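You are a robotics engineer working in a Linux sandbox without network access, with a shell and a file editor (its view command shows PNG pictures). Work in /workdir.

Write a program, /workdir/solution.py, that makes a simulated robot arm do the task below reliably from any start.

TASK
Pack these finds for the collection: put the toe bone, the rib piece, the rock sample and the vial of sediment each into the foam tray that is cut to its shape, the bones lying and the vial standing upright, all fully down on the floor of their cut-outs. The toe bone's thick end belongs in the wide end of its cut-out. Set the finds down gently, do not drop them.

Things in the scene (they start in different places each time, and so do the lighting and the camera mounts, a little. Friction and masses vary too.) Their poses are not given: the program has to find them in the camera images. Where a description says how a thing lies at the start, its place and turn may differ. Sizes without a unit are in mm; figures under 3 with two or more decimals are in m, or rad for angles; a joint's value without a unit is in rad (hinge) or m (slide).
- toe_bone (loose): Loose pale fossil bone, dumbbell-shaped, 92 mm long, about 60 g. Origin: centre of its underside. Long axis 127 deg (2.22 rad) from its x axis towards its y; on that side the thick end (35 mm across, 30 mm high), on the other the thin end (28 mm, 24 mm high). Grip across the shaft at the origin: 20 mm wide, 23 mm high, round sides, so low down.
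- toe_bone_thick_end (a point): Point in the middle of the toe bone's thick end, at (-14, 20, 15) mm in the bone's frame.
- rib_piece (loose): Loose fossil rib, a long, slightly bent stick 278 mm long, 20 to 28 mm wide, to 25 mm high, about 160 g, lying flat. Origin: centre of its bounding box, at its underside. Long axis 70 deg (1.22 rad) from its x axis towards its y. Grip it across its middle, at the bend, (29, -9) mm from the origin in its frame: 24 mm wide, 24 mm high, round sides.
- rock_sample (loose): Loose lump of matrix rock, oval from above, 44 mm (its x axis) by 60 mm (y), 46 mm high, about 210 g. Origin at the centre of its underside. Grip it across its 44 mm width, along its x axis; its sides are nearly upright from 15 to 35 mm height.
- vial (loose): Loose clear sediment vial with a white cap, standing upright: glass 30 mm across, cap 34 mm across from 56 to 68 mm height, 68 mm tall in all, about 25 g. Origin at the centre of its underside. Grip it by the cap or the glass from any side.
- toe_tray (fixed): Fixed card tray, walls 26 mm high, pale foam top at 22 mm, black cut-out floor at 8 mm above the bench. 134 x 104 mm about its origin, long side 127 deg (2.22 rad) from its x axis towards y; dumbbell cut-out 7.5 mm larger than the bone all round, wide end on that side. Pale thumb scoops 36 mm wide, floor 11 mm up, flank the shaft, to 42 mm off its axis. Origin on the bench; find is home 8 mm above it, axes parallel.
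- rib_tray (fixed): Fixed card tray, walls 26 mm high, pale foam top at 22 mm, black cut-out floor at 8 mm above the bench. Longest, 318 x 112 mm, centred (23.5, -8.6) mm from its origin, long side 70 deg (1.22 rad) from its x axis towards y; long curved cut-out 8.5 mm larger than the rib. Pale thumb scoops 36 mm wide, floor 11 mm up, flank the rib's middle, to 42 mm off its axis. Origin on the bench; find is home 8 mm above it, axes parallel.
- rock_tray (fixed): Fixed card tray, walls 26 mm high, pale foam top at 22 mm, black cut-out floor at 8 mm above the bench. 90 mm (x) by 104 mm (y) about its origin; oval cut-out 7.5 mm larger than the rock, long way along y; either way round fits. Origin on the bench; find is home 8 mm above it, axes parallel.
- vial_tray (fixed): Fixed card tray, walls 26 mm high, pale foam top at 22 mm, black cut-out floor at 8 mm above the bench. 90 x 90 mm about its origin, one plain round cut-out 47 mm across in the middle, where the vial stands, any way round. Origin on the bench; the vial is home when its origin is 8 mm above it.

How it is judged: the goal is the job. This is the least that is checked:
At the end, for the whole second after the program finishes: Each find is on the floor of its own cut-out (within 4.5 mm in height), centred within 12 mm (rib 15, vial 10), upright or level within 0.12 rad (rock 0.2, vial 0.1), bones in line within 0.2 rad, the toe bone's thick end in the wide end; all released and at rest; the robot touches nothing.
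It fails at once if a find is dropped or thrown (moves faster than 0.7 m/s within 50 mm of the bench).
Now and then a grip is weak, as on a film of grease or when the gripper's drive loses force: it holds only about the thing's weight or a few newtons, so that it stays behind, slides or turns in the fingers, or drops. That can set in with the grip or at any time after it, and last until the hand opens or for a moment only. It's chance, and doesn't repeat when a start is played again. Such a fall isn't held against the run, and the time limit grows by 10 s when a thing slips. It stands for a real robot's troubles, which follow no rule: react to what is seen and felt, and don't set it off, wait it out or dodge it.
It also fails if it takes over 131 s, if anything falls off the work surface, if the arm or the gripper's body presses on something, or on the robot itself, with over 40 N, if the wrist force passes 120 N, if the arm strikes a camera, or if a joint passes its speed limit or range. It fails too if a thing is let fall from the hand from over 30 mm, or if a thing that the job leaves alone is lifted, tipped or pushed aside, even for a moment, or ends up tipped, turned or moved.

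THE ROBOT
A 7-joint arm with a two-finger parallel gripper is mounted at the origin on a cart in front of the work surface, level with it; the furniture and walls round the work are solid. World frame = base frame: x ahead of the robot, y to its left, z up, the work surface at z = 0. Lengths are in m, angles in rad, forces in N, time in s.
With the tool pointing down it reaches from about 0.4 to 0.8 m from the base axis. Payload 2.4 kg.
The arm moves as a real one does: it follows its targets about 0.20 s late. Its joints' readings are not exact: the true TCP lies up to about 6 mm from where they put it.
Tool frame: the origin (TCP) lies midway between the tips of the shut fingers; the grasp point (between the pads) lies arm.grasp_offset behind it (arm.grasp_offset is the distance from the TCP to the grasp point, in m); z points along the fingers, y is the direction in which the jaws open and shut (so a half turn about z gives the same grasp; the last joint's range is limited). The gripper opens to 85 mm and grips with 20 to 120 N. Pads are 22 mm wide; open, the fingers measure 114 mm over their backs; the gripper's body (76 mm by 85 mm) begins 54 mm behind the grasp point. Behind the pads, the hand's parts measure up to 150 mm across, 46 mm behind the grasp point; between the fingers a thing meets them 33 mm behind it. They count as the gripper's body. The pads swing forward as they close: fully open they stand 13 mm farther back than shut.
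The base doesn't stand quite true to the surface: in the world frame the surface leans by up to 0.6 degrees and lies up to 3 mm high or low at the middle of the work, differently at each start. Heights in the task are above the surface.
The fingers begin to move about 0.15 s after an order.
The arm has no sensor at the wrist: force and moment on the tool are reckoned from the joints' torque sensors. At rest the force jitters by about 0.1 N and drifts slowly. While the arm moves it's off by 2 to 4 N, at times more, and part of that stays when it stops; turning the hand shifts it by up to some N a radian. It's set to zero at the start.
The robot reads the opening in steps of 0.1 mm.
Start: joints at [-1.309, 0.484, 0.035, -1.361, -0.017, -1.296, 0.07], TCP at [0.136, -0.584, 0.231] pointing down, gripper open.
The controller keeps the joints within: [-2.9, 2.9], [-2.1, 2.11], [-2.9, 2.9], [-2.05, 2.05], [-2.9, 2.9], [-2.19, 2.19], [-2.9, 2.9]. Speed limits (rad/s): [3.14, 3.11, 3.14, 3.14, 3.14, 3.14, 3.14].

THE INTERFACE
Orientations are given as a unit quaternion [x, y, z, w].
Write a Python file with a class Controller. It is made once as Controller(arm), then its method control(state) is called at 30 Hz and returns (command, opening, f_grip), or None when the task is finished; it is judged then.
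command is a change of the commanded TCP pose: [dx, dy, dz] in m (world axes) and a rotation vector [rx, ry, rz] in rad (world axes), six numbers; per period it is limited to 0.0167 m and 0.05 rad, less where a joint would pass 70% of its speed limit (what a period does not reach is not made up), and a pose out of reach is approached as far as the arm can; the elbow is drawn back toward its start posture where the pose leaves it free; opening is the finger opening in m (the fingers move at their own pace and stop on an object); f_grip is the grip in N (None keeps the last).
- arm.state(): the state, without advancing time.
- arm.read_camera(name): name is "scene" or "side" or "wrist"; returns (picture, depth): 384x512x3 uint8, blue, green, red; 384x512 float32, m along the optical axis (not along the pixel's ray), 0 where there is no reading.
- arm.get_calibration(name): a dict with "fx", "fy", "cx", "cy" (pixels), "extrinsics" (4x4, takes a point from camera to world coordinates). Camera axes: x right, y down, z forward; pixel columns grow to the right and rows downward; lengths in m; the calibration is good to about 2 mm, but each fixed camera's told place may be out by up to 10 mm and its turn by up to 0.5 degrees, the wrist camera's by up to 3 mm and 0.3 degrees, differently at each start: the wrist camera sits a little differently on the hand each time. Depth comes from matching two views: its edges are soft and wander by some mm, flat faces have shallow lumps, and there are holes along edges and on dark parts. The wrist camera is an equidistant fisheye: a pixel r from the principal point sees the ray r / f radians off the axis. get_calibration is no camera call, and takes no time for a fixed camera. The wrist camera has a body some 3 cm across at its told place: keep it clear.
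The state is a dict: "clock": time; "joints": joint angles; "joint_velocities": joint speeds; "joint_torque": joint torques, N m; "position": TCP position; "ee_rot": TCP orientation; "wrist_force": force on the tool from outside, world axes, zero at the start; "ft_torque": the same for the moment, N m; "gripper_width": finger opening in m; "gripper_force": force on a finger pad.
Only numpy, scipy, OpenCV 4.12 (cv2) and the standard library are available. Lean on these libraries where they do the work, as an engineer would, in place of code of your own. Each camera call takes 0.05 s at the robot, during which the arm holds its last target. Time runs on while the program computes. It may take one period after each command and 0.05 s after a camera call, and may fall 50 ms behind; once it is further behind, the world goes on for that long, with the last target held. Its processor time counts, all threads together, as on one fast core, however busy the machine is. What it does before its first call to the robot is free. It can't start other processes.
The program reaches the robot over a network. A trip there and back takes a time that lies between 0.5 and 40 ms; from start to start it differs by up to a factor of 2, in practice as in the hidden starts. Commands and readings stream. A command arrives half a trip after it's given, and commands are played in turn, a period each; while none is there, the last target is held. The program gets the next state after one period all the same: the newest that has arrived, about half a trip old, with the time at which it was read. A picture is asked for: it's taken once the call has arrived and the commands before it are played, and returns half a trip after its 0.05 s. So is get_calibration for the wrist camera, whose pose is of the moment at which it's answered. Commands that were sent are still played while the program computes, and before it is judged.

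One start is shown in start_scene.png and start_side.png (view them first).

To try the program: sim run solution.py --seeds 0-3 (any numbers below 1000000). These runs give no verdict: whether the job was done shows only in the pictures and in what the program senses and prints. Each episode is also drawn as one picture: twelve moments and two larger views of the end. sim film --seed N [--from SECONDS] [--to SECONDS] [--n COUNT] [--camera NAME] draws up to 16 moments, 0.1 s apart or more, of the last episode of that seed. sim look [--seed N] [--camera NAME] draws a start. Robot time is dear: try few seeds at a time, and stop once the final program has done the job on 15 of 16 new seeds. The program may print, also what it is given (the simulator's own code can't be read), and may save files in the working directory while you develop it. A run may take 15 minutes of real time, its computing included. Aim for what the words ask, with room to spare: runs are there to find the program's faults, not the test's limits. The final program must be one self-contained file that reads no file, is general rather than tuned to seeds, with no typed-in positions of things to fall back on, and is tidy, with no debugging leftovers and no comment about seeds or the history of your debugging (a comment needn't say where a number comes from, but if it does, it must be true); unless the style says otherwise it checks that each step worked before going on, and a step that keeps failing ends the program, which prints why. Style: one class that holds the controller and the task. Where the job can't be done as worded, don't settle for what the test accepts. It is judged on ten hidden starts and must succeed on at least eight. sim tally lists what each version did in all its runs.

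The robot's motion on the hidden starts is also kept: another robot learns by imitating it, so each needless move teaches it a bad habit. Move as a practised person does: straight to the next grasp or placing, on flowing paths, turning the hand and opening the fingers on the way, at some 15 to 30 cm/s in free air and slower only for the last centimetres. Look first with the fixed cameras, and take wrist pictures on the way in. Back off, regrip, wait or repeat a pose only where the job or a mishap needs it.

View /workdir/start_scene.png

View /workdir/start_side.png

```bash
cd /workdir; ls -la; sim --help; sim run --help; sim look --help; sim film --help; nproc; python3 -V
```

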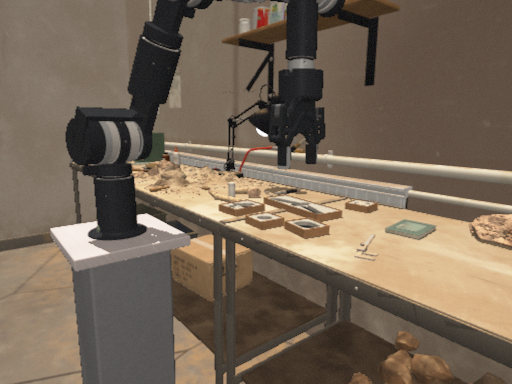

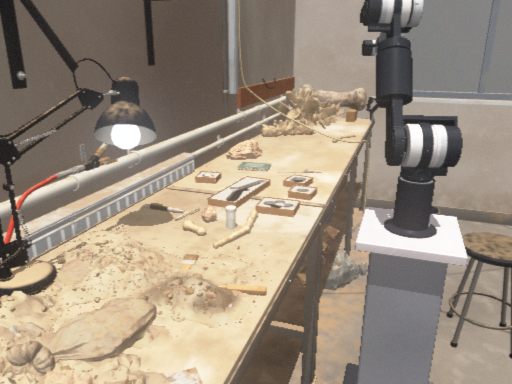

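```text
total 636
drwxr-xr-x  3 agent agent   4096 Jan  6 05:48 .
drwxr-xr-x 23 root  root    4096 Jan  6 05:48 ..
drwxr-xr-x  2 agent agent   4096 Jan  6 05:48 pics
-rw-r--r--  1 agent agent 313662 Jan  1  1970 start_scene.png
-rw-r--r--  1 agent agent 320822 Jan  1  1970 start_side.png
usage: sim [-h] {run,look,film,tally} ...

positional arguments:
  {run,look,film,tally}

options:
  -h, --help            show this help message and exit
usage: sim run [-h] [--seeds SEEDS] [--film] program

positional arguments:
  program

options:
  -h, --help     show this help message and exit
  --seeds SEEDS
  --film
usage: sim look [-h] [--seed SEED] [--camera CAMERA]

options:
  -h, --help       show this help message and exit
  --seed SEED
  --camera CAMERA
usage: sim film [-h] [--seed SEED] [--from START] [--to STOP] [--n N]
                [--camera CAMERA]

options:
  -h, --help       show this help message and exit
  --seed SEED
  --from START
  --to STOP
  --n N
  --camera CAMERA
4
Python 3.13.15
```

```bash
cd /workdir; mkdir -p d; cat > probe0.py <<'E'
import numpy as np, pickle, time, os
class Controller:
    def __init__(s, arm):
        s.arm=arm
        print([a for a in dir(arm) if not a.startswith('_')], arm.grasp_offset)
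    def control(s, st):
        print(st)
        o={'st':st}
        for n in ('scene','side','wrist'):
            o[n]=(s.arm.read_camera(n), s.arm.get_calibration(n)); print(n,o[n][1], s.arm.state()['clock'])
        fn='d/p0_%d.pkl'%(time.time_ns())
        pickle.dump(o,open(fn,'wb')); print(fn, os.getcwd())
        return None
E
time sim run probe0.py --seeds 0-3; ls d pics
```

```text
seed 0: ran (1.59 s)
  peaks (forces smoothed over 0.04 s; joint_speed as a share of its limit): {'wrist_N': 0.02, 'joint_speed': 0.0}
  printed:
    ['IKError', 'get_calibration', 'grasp_offset', 'read_camera', 'state'] 0.0187
    {'clock': 0.0, 'joints': array([-1.30929939,  0.48451677,  0.03537439, -1.36186613, -0.0170105 ,
           -1.29651762,  0.07010828]), 'joint_velocities': array([-6.95601827e-04, -3.45803670e-04, -8.52565675e-04,  6.01099844e-05,
            4.44795416e-04,  1.11182522e-03, -2.03569199e-04]), 'joint_torque': array([-1.27754452e-01, -3.90869974e+01, -1.46849106e+00,  1.43069824e+01,
           -6.22924926e-01,  2.78059954e-02,  5.14329360e-02]), 'position': array([ 0.13546958, -0.58410001,  0.23090475]), 'ee_rot': array([ 7.82930164e-01, -6.22109395e-01, -3.87453207e-04, -3.29314279e-04]), 'wrist_force': array([0., 0., 0.]), 'ft_torque': array([-0.003186  , -0.00206082, -0.00479225]), 'gripper_force': 0.0, 'gripper_width': 0.085358}
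    scene {'fx': 350.4596606963004, 'fy': 350.4596606963004, 'cx': 259.93607743958995, 'cy': 190.81425753893905, 'extrinsics': array([[ 0.78200504, -0.15201716,  0.60444925, -0.288625  ],
           [-0.62209968, -0.13091739,  0.77191491, -1.03082536],
           [-0.0382114 , -0.97966904, -0.19694789,  0.31159211],
           [ 0.        ,  0.        ,  0.        ,  1.        ]])} 0.0667
    side {'fx': 426.7091652953178, 'fy': 426.7091652953178, 'cx': 254.22902687156898, 'cy': 191.52455470832143, 'extrinsics': array([[-0.94776477, -0.08818641,  0.30653727,  0.051809  ],
           [-0.31868915,  0.30212847, -0.8984184 ,  1.35321646],
           [-0.01338534, -0.94917941, -0.31445077,  0.51325927],
           [ 0.        ,  0.        ,  0.        ,  1.        ]])} 0.15
    wrist {'fx': 297.3186396354542, 'fy': 297.3186396354542, 'cx': 253.52620548131668, 'cy': 189.89548236414635, 'extrinsics': array([[-9.74298886e-01, -2.16869263e-01, -6.09048772e-02,
             1.50245822e-01],
           [-2.25258771e-01,  9.37518201e-01,  2.65175619e-01,
            -6.50559703e-01],
           [-4.09010135e-04,  2.72079668e-01, -9.62274642e-01,
             3.72718556e-01],
           [ 0.00000000e+00,  0.00000000e+00,  0.00000000e+00,
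             1.00000000e+00]])} 0.275
    d/p0_1799214623114471089.pkl /workdir
seed 1: ran (1.59 s)
  peaks (forces smoothed over 0.04 s; joint_speed as a share of its limit): {'wrist_N': 0.02, 'joint_speed': 0.0}
  printed:
    ['IKError', 'get_calibration', 'grasp_offset', 'read_camera', 'state'] 0.0187
    {'clock': 0.0, 'joints': array([-1.30931814,  0.48552634,  0.03536111, -1.36186659, -0.01701208,
           -1.29649806,  0.07009747]), 'joint_velocities': array([-7.99903346e-04, -5.19617693e-05,  1.12714073e-03,  7.29288242e-04,
            1.01780600e-04,  5.24623217e-04,  9.24886582e-04]), 'joint_torque': array([  0.23650206, -35.04709464,  -1.31017634,  14.33817219,
            -0.55268371,   0.03838678,   0.05065842]), 'position': array([ 0.13544296, -0.58407312,  0.23030025]), 'ee_rot': array([ 7.82923873e-01, -6.22116712e-01, -7.87367050e-04, -6.21394044e-04]), 'wrist_force': array([0., 0., 0.]), 'ft_torque': array([ 0.00472904, -0.01081982,  0.00320115]), 'gripper_force': 0.0, 'gripper_width': 0.085358}
    scene {'fx': 350.4596606963004, 'fy': 350.4596606963004, 'cx': 259.93607743958995, 'cy': 190.81425753893905, 'extrinsics': array([[ 0.78340582, -0.13808623,  0.60597649, -0.2681544 ],
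           [-0.62143051, -0.1583903 ,  0.76729175, -1.00934908],
           [-0.00997163, -0.97767311, -0.20989488,  0.32038043],
           [ 0.        ,  0.        ,  0.        ,  1.        ]])} 0.0667
    side {'fx': 426.7091652953178, 'fy': 426.7091652953178, 'cx': 254.22902687156898, 'cy': 191.52455470832143, 'extrinsics': array([[-0.95304134, -0.1008616 ,  0.2855506 ,  0.07379145],
           [-0.30283215,  0.31051484, -0.90104008,  1.36091769],
           [ 0.00221265, -0.94520235, -0.32647761,  0.5295562 ],
           [ 0.        ,  0.        ,  0.        ,  1.        ]])} 0.1583
    wrist {'fx': 297.3186396354542, 'fy': 297.3186396354542, 'cx': 253.52620548131668, 'cy': 189.89548236414635, 'extrinsics': array([[-9.74305385e-01, -2.16770003e-01, -6.11537659e-02,
             1.50257000e-01],
           [-2.25230729e-01,  9.37258846e-01,  2.66114591e-01,
            -6.50669257e-01],
           [-3.68752439e-04,  2.73050586e-01, -9.61999606e-01,
             3.72041658e-01],
           [ 0.00000000e+00,  0.00000000e+00,  0.00000000e+00,
             1.00000000e+00]])} 0.275
    d/p0_1799214623046075802.pkl /workdir
seed 2: ran (1.58 s)
  peaks (forces smoothed over 0.04 s; joint_speed as a share of its limit): {'wrist_N': 0.02, 'joint_speed': 0.0}
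  printed:
    ['IKError', 'get_calibration', 'grasp_offset', 'read_camera', 'state'] 0.0187
    {'clock': 0.0, 'joints': array([-1.30928109,  0.48452329,  0.03537195, -1.36105472, -0.01701406,
           -1.29650063,  0.07010124]), 'joint_velocities': array([ 4.31785806e-04,  6.41358996e-05,  3.50480398e-04, -5.14136712e-04,
            2.81129767e-04,  3.68100394e-04,  2.53953775e-05]), 'joint_torque': array([-2.09360703e-01, -3.90613739e+01, -1.55739155e+00,  1.67032330e+01,
           -6.12583457e-01,  3.51344291e-02, -8.93924232e-03]), 'position': array([ 0.13557369, -0.58443373,  0.23121861]), 'ee_rot': array([ 7.82933628e-01, -6.22105235e-01, -5.10868472e-05, -9.33389582e-05]), 'wrist_force': array([0., 0., 0.]), 'ft_torque': array([ 0.00119099,  0.00621348, -0.00338409]), 'gripper_force': 0.0, 'gripper_width': 0.085358}
    scene {'fx': 350.4596606963004, 'fy': 350.4596606963004, 'cx': 259.93607743958995, 'cy': 190.81425753893905, 'extrinsics': array([[ 7.85135594e-01, -1.25333500e-01,  6.06509368e-01,
            -2.95180068e-01],
           [-6.19323576e-01, -1.57878638e-01,  7.69098592e-01,
            -1.02833336e+00],
           [-6.38945402e-04, -9.79472230e-01, -2.01578130e-01,
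             3.09955550e-01],
           [ 0.00000000e+00,  0.00000000e+00,  0.00000000e+00,
             1.00000000e+00]])} 0.0667
    side {'fx': 426.7091652953178, 'fy': 426.7091652953178, 'cx': 254.22902687156898, 'cy': 191.52455470832143, 'extrinsics': array([[-0.9465223 , -0.07648523,  0.31344144,  0.07467623],
           [-0.32116919,  0.31596917, -0.89275631,  1.35438836],
           [-0.03075515, -0.9456815 , -0.32363657,  0.53044851],
           [ 0.        ,  0.        ,  0.        ,  1.        ]])} 0.15
    wrist {'fx': 297.3186396354542, 'fy': 297.3186396354542, 'cx': 253.52620548131668, 'cy': 189.89548236414635, 'extrinsics': array([[-9.74300430e-01, -2.16929491e-01, -6.06652049e-02,
             1.50315296e-01],
           [-2.25251979e-01,  9.37741348e-01,  2.64391206e-01,
            -6.50788084e-01],
           [-4.65978742e-04,  2.71261423e-01, -9.62505596e-01,
             3.73113949e-01],
           [ 0.00000000e+00,  0.00000000e+00,  0.00000000e+00,
             1.00000000e+00]])} 0.2667
    d/p0_1799214623294188649.pkl /workdir
seed 3: ran (1.57 s)
  peaks (forces smoothed over 0.04 s; joint_speed as a share of its limit): {'wrist_N': 0.02, 'joint_speed': 0.0}
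  printed:
    ['IKError', 'get_calibration', 'grasp_offset', 'read_camera', 'state'] 0.0187
    {'clock': 0.0, 'joints': array([-1.30927284,  0.48452212,  0.03537211, -1.36105635, -0.01699925,
           -1.29650178,  0.07010301]), 'joint_velocities': array([ 7.72436317e-05,  3.24244793e-04,  1.59339349e-04, -1.31563810e-04,
            1.79030043e-04,  5.38112234e-06, -2.38687580e-05]), 'joint_torque': array([ -0.36364227, -39.24066957,  -1.65186572,  16.61464678,
            -0.62656198,   0.05415623,   0.0622397 ]), 'position': array([ 0.13558254, -0.58443015,  0.23121801]), 'ee_rot': array([ 7.82934445e-01, -6.22104205e-01, -4.77013350e-05, -9.96838313e-05]), 'wrist_force': array([0., 0., 0.]), 'ft_torque': array([-0.00314738, -0.00437543, -0.00669079]), 'gripper_force': 0.0, 'gripper_width': 0.085358}
    scene {'fx': 350.4596606963004, 'fy': 350.4596606963004, 'cx': 259.93607743958995, 'cy': 190.81425753893905, 'extrinsics': array([[ 0.79653366, -0.09359926,  0.59730503, -0.28690954],
           [-0.6036645 , -0.17789101,  0.77713832, -1.01448344],
           [ 0.03351562, -0.97958867, -0.19819872,  0.31039921],
           [ 0.        ,  0.        ,  0.        ,  1.        ]])} 0.0667
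    side {'fx': 426.7091652953178, 'fy': 426.7091652953178, 'cx': 254.22902687156898, 'cy': 191.52455470832143, 'extrinsics': array([[-0.93943896, -0.12370537,  0.31961137,  0.04610845],
           [-0.34229495,  0.29245003, -0.89292057,  1.35587885],
           [ 0.01698872, -0.94824573, -0.31708267,  0.51669823],
           [ 0.        ,  0.        ,  0.        ,  1.        ]])} 0.1417
    wrist {'fx': 297.3186396354542, 'fy': 297.3186396354542, 'cx': 253.52620548131668, 'cy': 189.89548236414635, 'extrinsics': array([[-9.74296437e-01, -2.16947568e-01, -6.06647051e-02,
             1.50326252e-01],
           [-2.25269243e-01,  9.37738122e-01,  2.64387940e-01,
            -6.50788721e-01],
           [-4.70713809e-04,  2.71258120e-01, -9.62506525e-01,
             3.73109717e-01],
           [ 0.00000000e+00,  0.00000000e+00,  0.00000000e+00,
             1.00000000e+00]])} 0.25
    d/p0_1799214623455041150.pkl /workdir
4 run
d:
p0_1799214623046075802.pkl
p0_1799214623114471089.pkl
p0_1799214623294188649.pkl
p0_1799214623455041150.pkl

pics:

real	0m14.607s
user	0m0.032s
sys	0m0.004s
```

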